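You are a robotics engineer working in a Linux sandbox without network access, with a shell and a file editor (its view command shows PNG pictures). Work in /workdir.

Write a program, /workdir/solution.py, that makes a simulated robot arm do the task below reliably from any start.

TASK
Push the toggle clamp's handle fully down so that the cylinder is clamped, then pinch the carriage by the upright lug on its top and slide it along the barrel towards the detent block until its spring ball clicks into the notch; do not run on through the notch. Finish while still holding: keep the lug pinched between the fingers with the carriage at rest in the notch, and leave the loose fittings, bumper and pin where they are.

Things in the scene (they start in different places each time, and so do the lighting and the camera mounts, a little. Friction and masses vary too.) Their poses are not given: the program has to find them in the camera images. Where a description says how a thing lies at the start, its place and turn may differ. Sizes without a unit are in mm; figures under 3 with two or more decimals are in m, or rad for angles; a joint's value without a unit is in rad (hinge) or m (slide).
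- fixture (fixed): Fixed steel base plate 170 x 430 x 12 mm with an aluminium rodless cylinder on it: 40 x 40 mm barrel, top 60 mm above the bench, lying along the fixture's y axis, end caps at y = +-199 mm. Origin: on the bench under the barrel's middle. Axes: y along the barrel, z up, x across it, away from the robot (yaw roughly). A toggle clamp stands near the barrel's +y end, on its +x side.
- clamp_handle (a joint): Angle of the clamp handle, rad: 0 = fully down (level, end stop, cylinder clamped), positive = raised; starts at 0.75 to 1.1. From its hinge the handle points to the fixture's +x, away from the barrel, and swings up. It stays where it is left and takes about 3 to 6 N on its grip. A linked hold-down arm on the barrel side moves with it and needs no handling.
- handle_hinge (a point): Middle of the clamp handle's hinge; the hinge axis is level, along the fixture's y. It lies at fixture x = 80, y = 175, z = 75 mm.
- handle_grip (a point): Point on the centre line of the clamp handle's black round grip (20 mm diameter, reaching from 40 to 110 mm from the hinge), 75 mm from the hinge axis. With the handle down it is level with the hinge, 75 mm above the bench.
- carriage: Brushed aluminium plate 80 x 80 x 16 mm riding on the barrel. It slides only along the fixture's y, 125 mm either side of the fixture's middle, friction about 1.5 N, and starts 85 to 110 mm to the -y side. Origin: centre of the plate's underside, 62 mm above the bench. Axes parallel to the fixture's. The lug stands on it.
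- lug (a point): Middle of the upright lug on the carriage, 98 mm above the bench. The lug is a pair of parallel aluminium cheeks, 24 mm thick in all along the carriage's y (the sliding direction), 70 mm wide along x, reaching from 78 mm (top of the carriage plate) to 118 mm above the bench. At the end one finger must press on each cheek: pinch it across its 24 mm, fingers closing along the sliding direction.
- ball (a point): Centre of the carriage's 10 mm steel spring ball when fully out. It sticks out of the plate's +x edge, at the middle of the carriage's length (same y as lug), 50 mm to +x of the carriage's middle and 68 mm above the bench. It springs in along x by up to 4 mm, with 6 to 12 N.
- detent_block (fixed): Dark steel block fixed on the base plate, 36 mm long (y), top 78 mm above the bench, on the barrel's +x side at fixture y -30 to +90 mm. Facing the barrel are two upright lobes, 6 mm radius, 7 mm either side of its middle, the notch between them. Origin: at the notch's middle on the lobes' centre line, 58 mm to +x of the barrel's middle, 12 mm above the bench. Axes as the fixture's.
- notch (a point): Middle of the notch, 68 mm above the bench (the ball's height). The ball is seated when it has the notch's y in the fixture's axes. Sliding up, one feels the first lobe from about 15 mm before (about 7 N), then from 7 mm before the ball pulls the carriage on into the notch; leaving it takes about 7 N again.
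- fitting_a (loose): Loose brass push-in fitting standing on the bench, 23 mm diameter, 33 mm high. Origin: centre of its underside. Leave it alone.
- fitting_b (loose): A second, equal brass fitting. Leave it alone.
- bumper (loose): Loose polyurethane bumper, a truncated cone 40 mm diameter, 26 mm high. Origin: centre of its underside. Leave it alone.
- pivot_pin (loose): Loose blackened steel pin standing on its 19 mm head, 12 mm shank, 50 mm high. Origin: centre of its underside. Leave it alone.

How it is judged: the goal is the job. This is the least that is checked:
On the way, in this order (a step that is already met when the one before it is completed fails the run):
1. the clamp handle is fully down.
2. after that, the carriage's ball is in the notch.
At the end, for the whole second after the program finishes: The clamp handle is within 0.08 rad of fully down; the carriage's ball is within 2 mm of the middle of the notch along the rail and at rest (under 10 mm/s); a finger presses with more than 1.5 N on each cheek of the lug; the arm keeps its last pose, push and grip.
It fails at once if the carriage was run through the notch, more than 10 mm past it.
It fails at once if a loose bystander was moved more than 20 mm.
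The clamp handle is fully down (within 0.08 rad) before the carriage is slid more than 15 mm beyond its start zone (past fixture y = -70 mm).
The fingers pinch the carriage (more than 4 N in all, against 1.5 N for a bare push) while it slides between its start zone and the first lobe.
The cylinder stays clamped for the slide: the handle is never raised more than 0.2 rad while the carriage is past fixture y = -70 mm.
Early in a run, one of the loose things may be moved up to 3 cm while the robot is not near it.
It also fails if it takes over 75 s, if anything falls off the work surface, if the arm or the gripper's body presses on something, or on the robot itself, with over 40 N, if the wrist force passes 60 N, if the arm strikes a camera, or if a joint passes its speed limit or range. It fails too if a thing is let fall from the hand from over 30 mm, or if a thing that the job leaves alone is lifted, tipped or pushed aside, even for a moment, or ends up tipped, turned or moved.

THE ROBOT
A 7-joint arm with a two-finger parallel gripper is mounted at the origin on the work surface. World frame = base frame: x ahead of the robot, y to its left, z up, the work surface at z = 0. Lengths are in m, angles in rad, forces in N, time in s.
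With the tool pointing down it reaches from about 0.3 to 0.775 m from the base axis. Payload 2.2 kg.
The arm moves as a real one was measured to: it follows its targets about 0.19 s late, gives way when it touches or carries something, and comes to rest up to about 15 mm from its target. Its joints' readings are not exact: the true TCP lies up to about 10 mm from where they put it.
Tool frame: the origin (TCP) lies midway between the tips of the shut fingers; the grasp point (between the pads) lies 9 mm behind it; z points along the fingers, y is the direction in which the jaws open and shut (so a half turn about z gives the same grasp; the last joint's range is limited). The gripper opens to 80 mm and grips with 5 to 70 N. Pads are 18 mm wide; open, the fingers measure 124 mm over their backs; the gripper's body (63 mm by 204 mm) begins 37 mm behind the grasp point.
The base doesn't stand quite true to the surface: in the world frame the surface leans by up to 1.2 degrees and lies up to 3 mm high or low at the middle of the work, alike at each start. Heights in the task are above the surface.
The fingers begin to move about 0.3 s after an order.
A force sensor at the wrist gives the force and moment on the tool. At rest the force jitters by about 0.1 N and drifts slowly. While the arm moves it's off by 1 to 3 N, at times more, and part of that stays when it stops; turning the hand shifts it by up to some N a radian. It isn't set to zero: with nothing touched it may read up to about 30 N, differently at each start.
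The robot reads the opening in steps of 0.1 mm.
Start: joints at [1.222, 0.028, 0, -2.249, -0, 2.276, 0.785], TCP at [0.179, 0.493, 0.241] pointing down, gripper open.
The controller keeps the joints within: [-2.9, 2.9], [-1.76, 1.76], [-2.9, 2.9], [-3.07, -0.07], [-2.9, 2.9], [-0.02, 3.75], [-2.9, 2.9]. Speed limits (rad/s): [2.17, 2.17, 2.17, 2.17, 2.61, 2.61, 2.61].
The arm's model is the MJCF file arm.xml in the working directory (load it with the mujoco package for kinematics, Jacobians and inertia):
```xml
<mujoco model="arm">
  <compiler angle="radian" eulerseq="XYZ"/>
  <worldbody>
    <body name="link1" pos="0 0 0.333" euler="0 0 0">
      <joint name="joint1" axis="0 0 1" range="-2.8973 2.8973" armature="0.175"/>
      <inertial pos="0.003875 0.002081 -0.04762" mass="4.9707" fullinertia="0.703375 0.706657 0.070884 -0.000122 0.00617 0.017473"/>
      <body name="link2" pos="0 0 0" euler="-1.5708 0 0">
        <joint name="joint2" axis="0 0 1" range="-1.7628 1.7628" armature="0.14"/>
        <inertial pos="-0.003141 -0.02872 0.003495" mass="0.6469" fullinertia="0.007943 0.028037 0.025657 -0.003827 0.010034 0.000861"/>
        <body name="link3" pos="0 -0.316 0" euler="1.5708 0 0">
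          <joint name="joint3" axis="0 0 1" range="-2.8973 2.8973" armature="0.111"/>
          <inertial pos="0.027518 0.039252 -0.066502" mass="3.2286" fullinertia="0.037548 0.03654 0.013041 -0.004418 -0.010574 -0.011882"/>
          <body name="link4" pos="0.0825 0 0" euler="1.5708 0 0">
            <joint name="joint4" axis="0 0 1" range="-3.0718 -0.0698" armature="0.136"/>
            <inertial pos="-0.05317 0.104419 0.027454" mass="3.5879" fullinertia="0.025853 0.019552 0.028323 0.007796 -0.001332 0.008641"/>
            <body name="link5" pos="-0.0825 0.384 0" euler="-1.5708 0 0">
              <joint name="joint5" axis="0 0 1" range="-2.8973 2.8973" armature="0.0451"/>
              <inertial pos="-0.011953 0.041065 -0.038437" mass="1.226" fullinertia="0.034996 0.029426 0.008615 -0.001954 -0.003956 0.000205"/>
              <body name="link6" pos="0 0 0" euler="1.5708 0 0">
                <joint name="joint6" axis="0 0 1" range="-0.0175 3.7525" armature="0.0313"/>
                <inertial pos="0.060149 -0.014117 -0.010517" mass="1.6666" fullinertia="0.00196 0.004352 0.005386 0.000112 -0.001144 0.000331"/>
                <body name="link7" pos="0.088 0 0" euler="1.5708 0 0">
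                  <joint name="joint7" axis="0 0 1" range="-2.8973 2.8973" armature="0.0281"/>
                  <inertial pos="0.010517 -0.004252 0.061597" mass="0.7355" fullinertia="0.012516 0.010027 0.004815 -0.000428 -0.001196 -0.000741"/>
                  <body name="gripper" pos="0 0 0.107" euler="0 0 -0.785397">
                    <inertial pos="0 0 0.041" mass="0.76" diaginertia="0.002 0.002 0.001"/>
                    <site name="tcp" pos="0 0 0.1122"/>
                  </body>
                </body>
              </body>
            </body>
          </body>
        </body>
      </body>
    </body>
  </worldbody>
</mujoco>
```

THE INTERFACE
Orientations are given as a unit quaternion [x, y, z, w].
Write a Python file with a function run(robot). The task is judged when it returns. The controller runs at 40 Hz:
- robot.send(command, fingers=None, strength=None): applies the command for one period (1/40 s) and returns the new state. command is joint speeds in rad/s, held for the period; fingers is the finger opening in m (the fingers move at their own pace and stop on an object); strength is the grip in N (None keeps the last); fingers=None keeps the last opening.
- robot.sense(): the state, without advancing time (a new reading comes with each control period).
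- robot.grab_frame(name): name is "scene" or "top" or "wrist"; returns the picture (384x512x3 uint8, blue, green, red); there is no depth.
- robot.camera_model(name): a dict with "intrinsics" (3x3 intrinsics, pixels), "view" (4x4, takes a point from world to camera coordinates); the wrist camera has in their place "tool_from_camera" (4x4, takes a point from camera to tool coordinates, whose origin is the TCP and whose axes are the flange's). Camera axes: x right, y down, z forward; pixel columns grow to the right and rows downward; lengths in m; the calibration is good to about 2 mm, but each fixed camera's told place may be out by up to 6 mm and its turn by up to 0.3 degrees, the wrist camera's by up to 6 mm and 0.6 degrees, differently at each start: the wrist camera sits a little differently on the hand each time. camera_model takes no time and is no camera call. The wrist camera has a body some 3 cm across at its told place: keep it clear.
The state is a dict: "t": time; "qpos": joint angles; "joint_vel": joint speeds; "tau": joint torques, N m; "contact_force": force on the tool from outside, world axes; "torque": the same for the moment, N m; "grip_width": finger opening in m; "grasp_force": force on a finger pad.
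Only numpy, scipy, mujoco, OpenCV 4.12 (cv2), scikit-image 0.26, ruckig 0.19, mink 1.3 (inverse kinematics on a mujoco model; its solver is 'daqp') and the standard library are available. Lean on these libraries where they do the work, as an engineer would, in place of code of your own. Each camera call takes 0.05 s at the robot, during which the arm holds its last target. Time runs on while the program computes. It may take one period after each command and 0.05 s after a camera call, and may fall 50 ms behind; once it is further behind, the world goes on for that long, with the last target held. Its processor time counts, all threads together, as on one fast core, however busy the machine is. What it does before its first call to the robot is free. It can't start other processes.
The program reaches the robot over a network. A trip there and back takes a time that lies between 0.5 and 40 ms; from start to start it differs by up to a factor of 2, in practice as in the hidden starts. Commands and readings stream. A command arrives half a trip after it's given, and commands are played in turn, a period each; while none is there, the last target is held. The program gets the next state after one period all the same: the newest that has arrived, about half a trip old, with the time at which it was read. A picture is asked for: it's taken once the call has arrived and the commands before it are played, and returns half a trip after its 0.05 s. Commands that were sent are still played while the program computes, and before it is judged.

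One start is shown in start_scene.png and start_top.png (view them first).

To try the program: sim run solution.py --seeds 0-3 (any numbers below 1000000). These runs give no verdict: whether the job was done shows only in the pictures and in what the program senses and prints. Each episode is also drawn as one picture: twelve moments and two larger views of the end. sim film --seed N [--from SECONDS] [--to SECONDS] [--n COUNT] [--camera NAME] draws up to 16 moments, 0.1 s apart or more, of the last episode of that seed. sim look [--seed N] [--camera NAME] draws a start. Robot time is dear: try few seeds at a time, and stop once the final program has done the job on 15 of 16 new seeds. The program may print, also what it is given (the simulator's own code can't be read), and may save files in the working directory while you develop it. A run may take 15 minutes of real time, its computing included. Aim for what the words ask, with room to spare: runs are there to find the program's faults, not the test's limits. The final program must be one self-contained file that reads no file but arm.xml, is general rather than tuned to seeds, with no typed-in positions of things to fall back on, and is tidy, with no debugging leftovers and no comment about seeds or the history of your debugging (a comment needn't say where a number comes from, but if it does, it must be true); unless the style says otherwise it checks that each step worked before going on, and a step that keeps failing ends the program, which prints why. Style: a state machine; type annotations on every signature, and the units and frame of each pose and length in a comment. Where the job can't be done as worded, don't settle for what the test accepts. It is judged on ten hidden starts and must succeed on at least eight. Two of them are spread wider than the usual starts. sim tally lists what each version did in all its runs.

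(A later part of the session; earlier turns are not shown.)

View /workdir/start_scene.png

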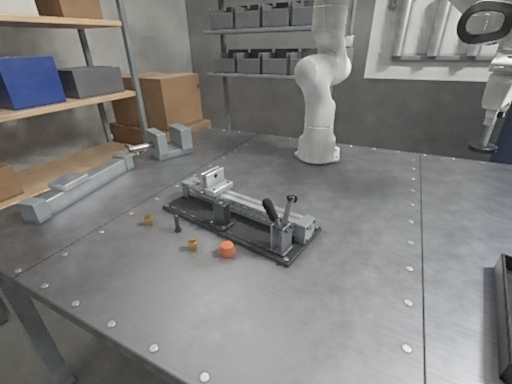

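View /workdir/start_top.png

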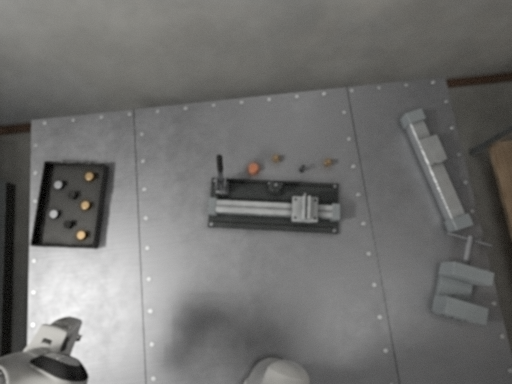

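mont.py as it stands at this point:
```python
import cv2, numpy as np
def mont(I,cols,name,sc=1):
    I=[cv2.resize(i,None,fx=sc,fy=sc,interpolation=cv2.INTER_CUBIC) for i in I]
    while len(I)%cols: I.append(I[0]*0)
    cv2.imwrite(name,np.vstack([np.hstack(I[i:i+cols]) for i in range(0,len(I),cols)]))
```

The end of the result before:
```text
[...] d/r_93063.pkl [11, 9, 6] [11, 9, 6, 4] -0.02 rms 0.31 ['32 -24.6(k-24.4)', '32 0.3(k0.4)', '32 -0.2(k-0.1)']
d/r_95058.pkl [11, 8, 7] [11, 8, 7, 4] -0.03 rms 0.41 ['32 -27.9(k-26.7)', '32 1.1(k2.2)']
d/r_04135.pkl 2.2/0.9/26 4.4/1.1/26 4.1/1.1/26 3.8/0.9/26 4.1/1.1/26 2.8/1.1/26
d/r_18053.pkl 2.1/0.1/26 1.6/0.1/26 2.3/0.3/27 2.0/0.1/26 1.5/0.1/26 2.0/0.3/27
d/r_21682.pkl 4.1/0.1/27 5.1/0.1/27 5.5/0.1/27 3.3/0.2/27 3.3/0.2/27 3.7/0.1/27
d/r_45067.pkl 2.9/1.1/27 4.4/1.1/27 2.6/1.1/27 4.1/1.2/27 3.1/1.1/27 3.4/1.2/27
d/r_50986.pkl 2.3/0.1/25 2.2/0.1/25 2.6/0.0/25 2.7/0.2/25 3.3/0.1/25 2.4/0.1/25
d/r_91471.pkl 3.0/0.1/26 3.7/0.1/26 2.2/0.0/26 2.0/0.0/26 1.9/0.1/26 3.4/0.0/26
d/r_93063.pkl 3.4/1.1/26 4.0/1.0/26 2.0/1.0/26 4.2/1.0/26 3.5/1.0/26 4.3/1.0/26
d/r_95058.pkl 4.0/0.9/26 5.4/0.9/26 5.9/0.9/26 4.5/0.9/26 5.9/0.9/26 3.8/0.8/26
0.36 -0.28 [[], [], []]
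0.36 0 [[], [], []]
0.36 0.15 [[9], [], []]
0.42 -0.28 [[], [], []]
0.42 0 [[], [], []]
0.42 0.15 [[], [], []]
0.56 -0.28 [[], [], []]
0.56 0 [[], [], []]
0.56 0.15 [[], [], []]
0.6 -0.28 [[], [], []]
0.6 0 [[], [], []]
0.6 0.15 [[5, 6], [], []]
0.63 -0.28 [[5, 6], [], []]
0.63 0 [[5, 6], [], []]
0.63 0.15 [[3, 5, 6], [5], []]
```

```bash
cd /workdir; python - <<'E'
import ast,re
s=open('solution.py').read();t=ast.parse(s)
for n in ast.walk(t):
    if isinstance(n,ast.FunctionDef):
        if n.returns is None or any(a.annotation is None and a.arg!='self' for a in n.args.args): print('unannotated',n.name)
        if len(re.findall(r'\b'+n.name+r'\b',s))<2: print('unused',n.name)
    if isinstance(n,ast.alias) and len(re.findall(r'\b'+(n.asname or n.name)+r'\b',s))<2: print('unused',n.name)
print([c for c in set(re.findall(r'\b[A-Z_]{4,}\b',s)) if len(re.findall(r'\b'+c+r'\b',s))<2],max(map(len,s.splitlines())),len(s.splitlines()))
E
sim run solution.py --seeds 100-105
```

```text
unused annotations
['TM_CCORR', 'INTER_LINEAR'] 102 739
seed 100: ran (35.9 s, 0.67 s of it while the program computed)
  peaks (forces smoothed over 0.04 s; joint_speed as a share of its limit): {'wrist_N': 15.7, 'joint_speed': 0.47}
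  printed:
    Handle at 0.98 rad, carriage at y = -105.9 mm, notch at y = 41.3 mm.
    Handle down: pressed with 12 N and seen at -0.02 rad.
    Ball seated: seen -0.1 mm from the middle of the notch.
    Done: the clamp is shut and the carriage is held in the notch.
seed 101: ran (36.92 s, 0.66 s of it while the program computed)
  peaks (forces smoothed over 0.04 s; joint_speed as a share of its limit): {'wrist_N': 14.67, 'joint_speed': 0.48}
  printed:
    Handle at 1.09 rad, carriage at y = -104.2 mm, notch at y = 80.8 mm.
    Handle down: pressed with 12 N and seen at 0.00 rad.
    Ball seated: seen +0.3 mm from the middle of the notch.
    Done: the clamp is shut and the carriage is held in the notch.
seed 102: ran (35.18 s, 0.61 s of it while the program computed)
  peaks (forces smoothed over 0.04 s; joint_speed as a share of its limit): {'wrist_N': 17.72, 'joint_speed': 0.48}
  printed:
    Handle at 1.09 rad, carriage at y = -103.9 mm, notch at y = 25.5 mm.
    Handle down: pressed with 12 N and seen at 0.00 rad.
    Ball seated: seen +0.4 mm from the middle of the notch.
    Done: the clamp is shut and the carriage is held in the notch.
seed 103: ran (34.73 s, 0.62 s of it while the program computed)
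  peaks (forces smoothed over 0.04 s; joint_speed as a share of its limit): {'wrist_N': 16.07, 'joint_speed': 0.48}
  printed:
    Handle at 0.98 rad, carriage at y = -99.7 mm, notch at y = -17.9 mm.
    Handle down: pressed with 12 N and seen at -0.02 rad.
    Ball seated: seen -0.2 mm from the middle of the notch.
    Done: the clamp is shut and the carriage is held in the notch.
seed 104: ran (36.09 s, 0.65 s of it while the program computed)
  peaks (forces smoothed over 0.04 s; joint_speed as a share of its limit): {'wrist_N': 15.46, 'joint_speed': 0.48}
  printed:
    Handle at 0.98 rad, carriage at y = -89.0 mm, notch at y = 60.8 mm.
    Handle down: pressed with 12 N and seen at 0.00 rad.
    Ball seated: seen +0.6 mm from the middle of the notch.
    Done: the clamp is shut and the carriage is held in the notch.
seed 105: ran (34.97 s, 0.67 s of it while the program computed)
  peaks (forces smoothed over 0.04 s; joint_speed as a share of its limit): {'wrist_N': 15.85, 'joint_speed': 0.48}
  printed:
    Handle at 0.95 rad, carriage at y = -103.4 mm, notch at y = -5.6 mm.
    Handle down: pressed with 12 N and seen at -0.02 rad.
    Ball seated: seen -0.3 mm from the middle of the notch.
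    Done: the clamp is shut and the carriage is held in the notch.
seed 100 drawn, picture: /workdir/pics/film_19_100.png
seed 101 drawn, picture: /workdir/pics/film_19_101.png
seed 102 drawn, picture: /workdir/pics/film_19_102.png
seed 103 drawn, picture: /workdir/pics/film_19_103.png
seed 104 drawn, picture: /workdir/pics/film_19_104.png
seed 105 drawn, picture: /workdir/pics/film_19_105.png
6 run
```

```bash
cd /workdir; sim run solution.py --seeds 106-110 | grep -v drawn; python -c "
from mont import *;import glob
mont([cv2.imread(glob.glob(f'pics/film_*_{s}.png')[0])[675:] for s in range(100,108)],2,'z.png',.8)"
```

View /workdir/z.png

```text
seed 106: ran (34.63 s, 0.64 s of it while the program computed)
  peaks (forces smoothed over 0.04 s; joint_speed as a share of its limit): {'wrist_N': 15.62, 'joint_speed': 0.48}
  printed:
    Handle at 0.86 rad, carriage at y = -109.4 mm, notch at y = -13.3 mm.
    Handle down: pressed with 12 N and seen at -0.01 rad.
    Ball seated: seen -0.5 mm from the middle of the notch.
    Done: the clamp is shut and the carriage is held in the notch.
seed 107: ran (33.83 s, 0.68 s of it while the program computed)
  peaks (forces smoothed over 0.04 s; joint_speed as a share of its limit): {'wrist_N': 16.43, 'joint_speed': 0.48}
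  printed:
    Handle at 0.81 rad, carriage at y = -89.9 mm, notch at y = -20.8 mm.
    Handle down: pressed with 12 N and seen at 0.00 rad.
    Ball seated: seen -0.0 mm from the middle of the notch.
    Done: the clamp is shut and the carriage is held in the notch.
seed 108: ran (34.13 s, 0.68 s of it while the program computed)
  peaks (forces smoothed over 0.04 s; joint_speed as a share of its limit): {'wrist_N': 19.75, 'joint_speed': 0.47}
  printed:
    Handle at 0.91 rad, carriage at y = -94.7 mm, notch at y = -20.8 mm.
    Handle down: pressed with 12 N and seen at -0.01 rad.
    Ball seated: seen -0.1 mm from the middle of the notch.
    Done: the clamp is shut and the carriage is held in the notch.
seed 109: ran (34.4 s, 0.66 s of it while the program computed)
  peaks (forces smoothed over 0.04 s; joint_speed as a share of its limit): {'wrist_N': 14.58, 'joint_speed': 0.48}
  printed:
    Handle at 0.95 rad, carriage at y = -84.4 mm, notch at y = -5.9 mm.
    Handle down: pressed with 12 N and seen at 0.01 rad.
    Ball seated: seen +0.4 mm from the middle of the notch.
    Done: the clamp is shut and the carriage is held in the notch.
seed 110: ran (36.39 s, 0.64 s of it while the program computed)
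  peaks (forces smoothed over 0.04 s; joint_speed as a share of its limit): {'wrist_N': 14.52, 'joint_speed': 0.48}
  printed:
    Handle at 0.78 rad, carriage at y = -99.2 mm, notch at y = 74.7 mm.
    Handle down: pressed with 12 N and seen at -0.01 rad.
    Ball seated: seen +0.3 mm from the middle of the notch.
    Done: the clamp is shut and the carriage is held in the notch.
5 run
```

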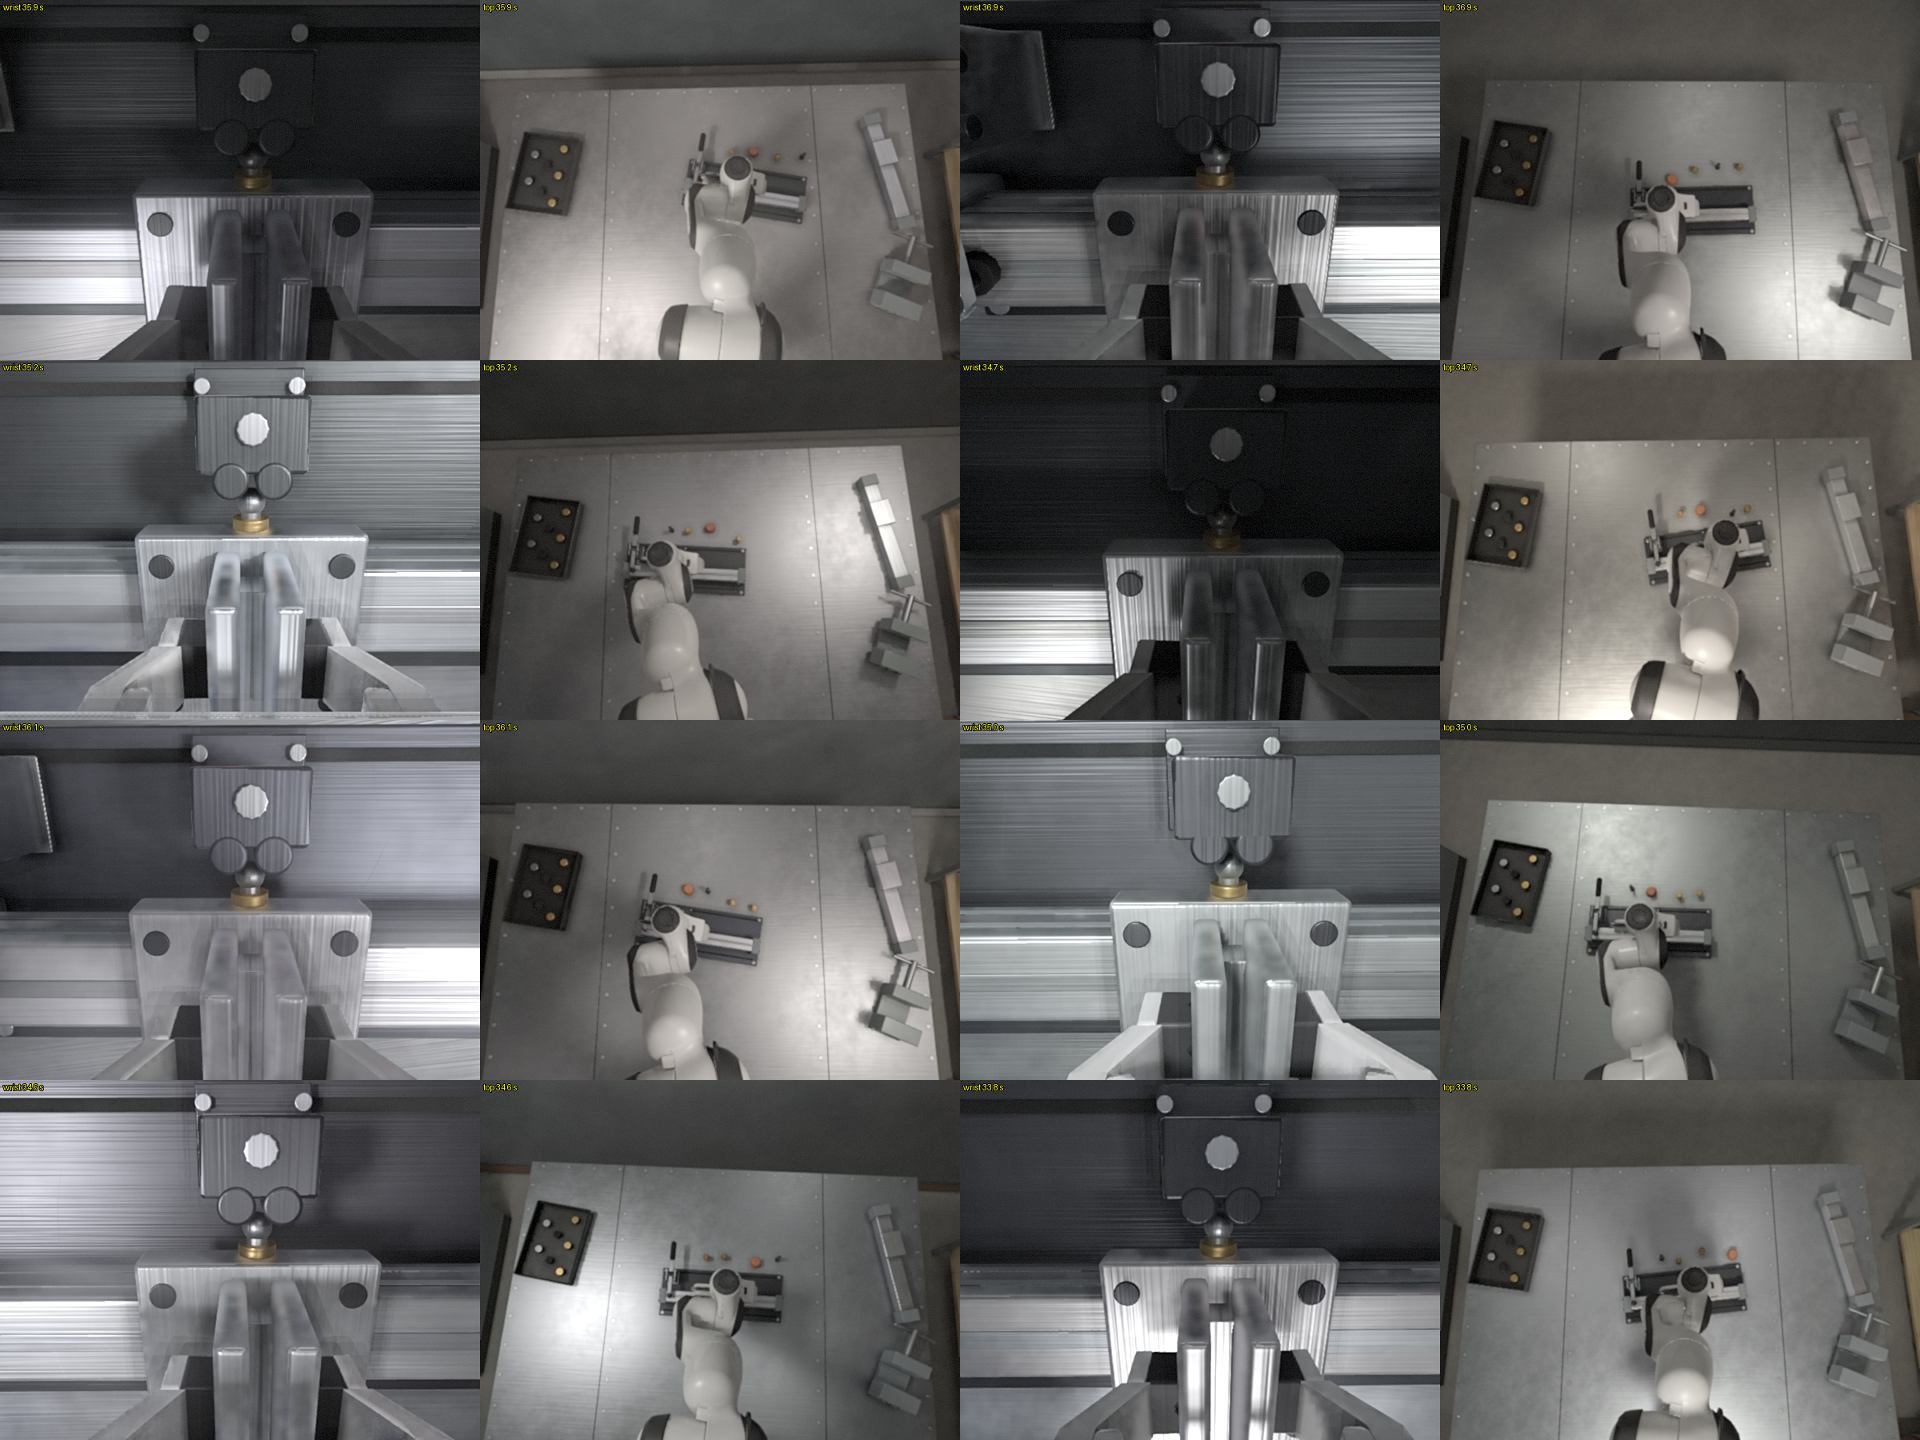

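```bash
cd /workdir; sim run solution.py --seeds 111-115 | grep -v drawn; python -c "
from mont import *;import glob
mont([cv2.imread(glob.glob(f'pics/film_*_{s}.png')[0])[675:] for s in range(108,116)],2,'z.png',.8)"; sim tally; cp pics/film_*_101.png z2.png
```

View /workdir/z.png

View /workdir/z2.png

```text
seed 111: ran (35.02 s, 0.64 s of it while the program computed)
  peaks (forces smoothed over 0.04 s; joint_speed as a share of its limit): {'wrist_N': 14.7, 'joint_speed': 0.48}
  printed:
    Handle at 0.85 rad, carriage at y = -104.7 mm, notch at y = -16.4 mm.
    Handle down: pressed with 12 N and seen at 0.01 rad.
    Ball seated: seen +0.4 mm from the middle of the notch.
    Done: the clamp is shut and the carriage is held in the notch.
seed 112: ran (35.42 s, 0.67 s of it while the program computed)
  peaks (forces smoothed over 0.04 s; joint_speed as a share of its limit): {'wrist_N': 15.4, 'joint_speed': 0.48}
  printed:
    Handle at 0.85 rad, carriage at y = -92.3 mm, notch at y = 29.5 mm.
    Handle down: pressed with 12 N and seen at -0.02 rad.
    Ball seated: seen -0.3 mm from the middle of the notch.
    Done: the clamp is shut and the carriage is held in the notch.
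seed 113: ran (36.21 s, 0.61 s of it while the program computed)
  peaks (forces smoothed over 0.04 s; joint_speed as a share of its limit): {'wrist_N': 17.56, 'joint_speed': 0.48}
  printed:
    Handle at 0.77 rad, carriage at y = -92.2 mm, notch at y = 90.1 mm.
    Handle down: pressed with 12 N and seen at 0.01 rad.
    Ball seated: seen +0.2 mm from the middle of the notch.
    Done: the clamp is shut and the carriage is held in the notch.
seed 114: ran (36.23 s, 0.65 s of it while the program computed)
  peaks (forces smoothed over 0.04 s; joint_speed as a share of its limit): {'wrist_N': 18.13, 'joint_speed': 0.48}
  printed:
    Handle at 1.05 rad, carriage at y = -108.3 mm, notch at y = 47.1 mm.
    Handle down: pressed with 12 N and seen at -0.02 rad.
    Ball seated: seen -0.5 mm from the middle of the notch.
    Done: the clamp is shut and the carriage is held in the notch.
seed 115: ran (33.65 s, 0.63 s of it while the program computed)
  peaks (forces smoothed over 0.04 s; joint_speed as a share of its limit): {'wrist_N': 17.39, 'joint_speed': 0.48}
  printed:
    Handle at 0.83 rad, carriage at y = -99.4 mm, notch at y = -15.9 mm.
    Handle down: pressed with 12 N and seen at -0.01 rad.
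    Ball seated: seen -0.0 mm from the middle of the notch.
    Done: the clamp is shut and the carriage is held in the notch.
5 run
version 1, p0.py: 2 runs, on seeds 0-1; peak wrist force 0 N, highest fall 0 mm, largest shift of a thing to be left alone 0 mm
version 2, p1.py: 2 runs, on seeds 0-1; peak wrist force 1 N, highest fall 0 mm, largest shift of a thing to be left alone 0 mm
version 3, dev.py: 1 runs, on seeds 0; peak wrist force 17 N, highest fall 0 mm, largest shift of a thing to be left alone 0 mm
version 4, dev.py: 4 runs, on seeds 1-4; peak wrist force 19 N, highest fall 0 mm, largest shift of a thing to be left alone 0 mm
version 5, dev.py: 4 runs, on seeds 4-7; peak wrist force 19 N, highest fall 0 mm, largest shift of a thing to be left alone 0 mm
version 6, solution.py as it stands: 16 runs, on seeds 100-115; peak wrist force 20 N, highest fall 0 mm, largest shift of a thing to be left alone 0 mm
```

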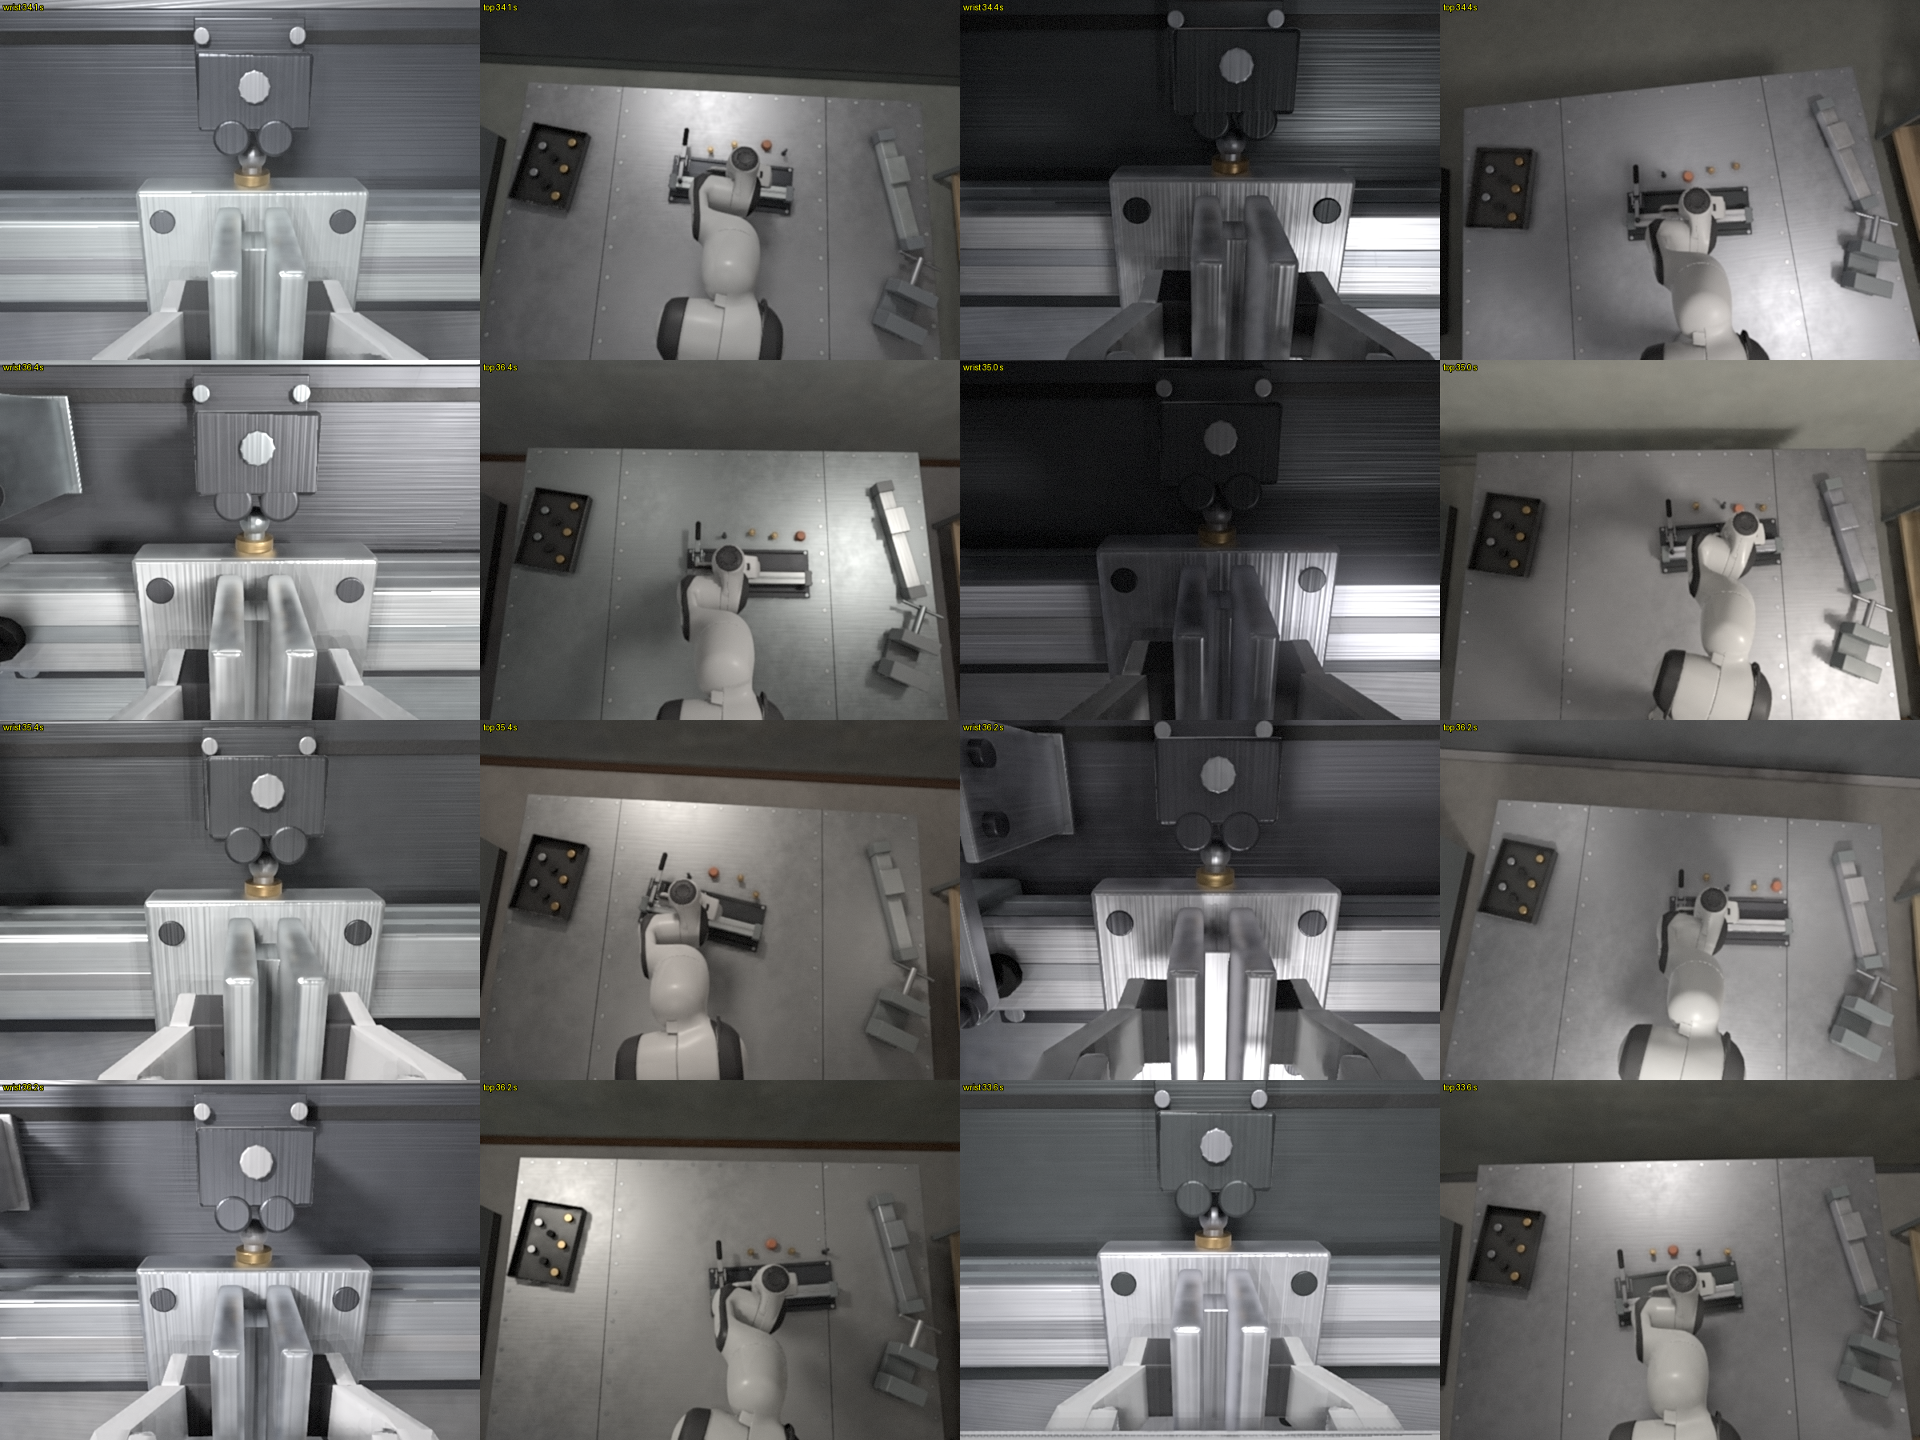

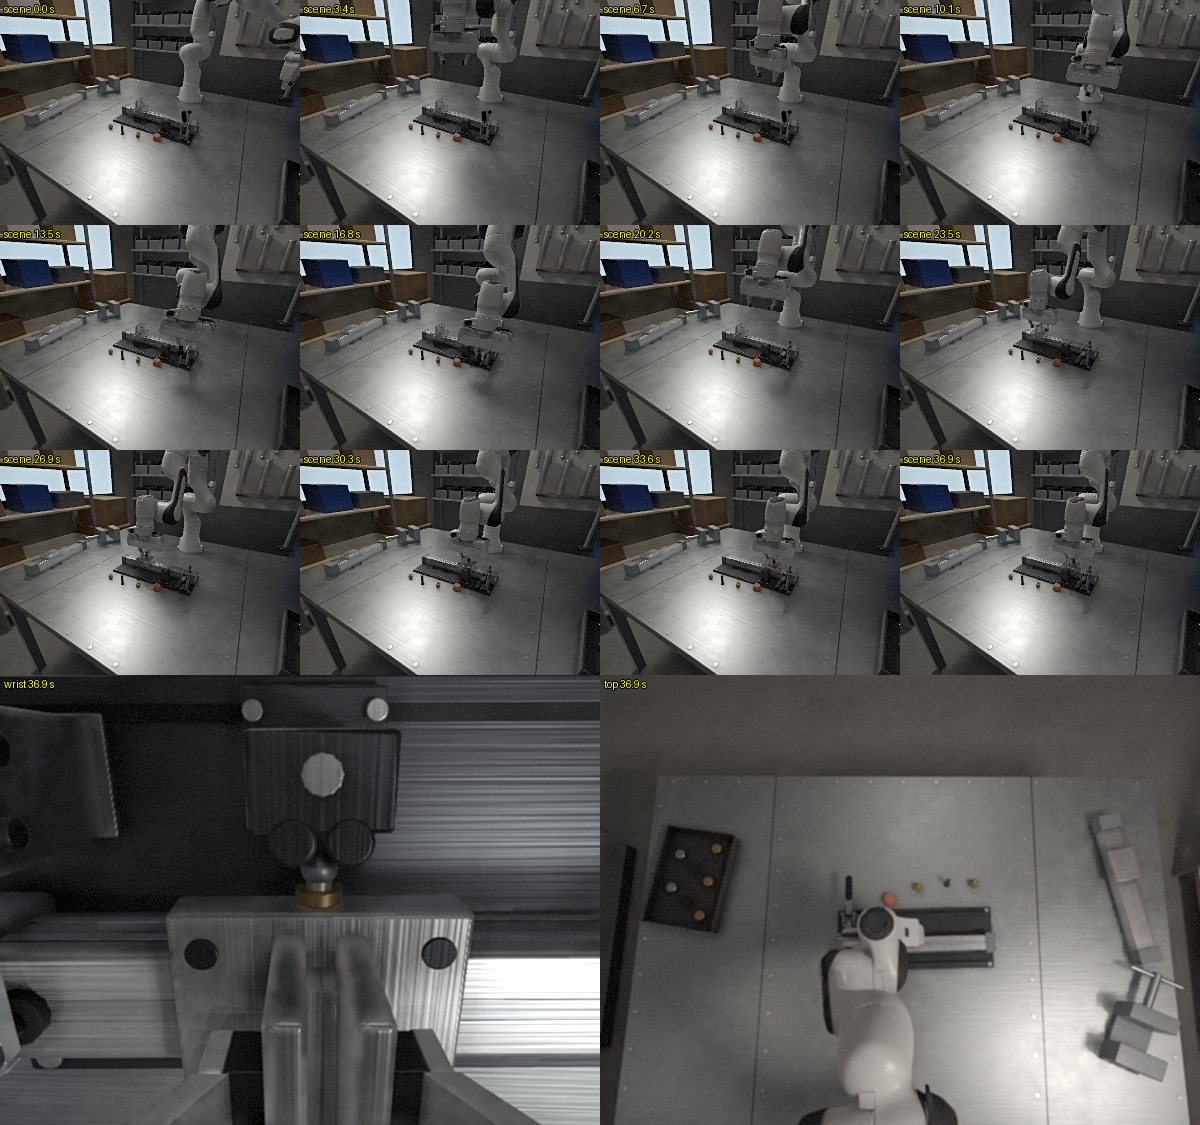

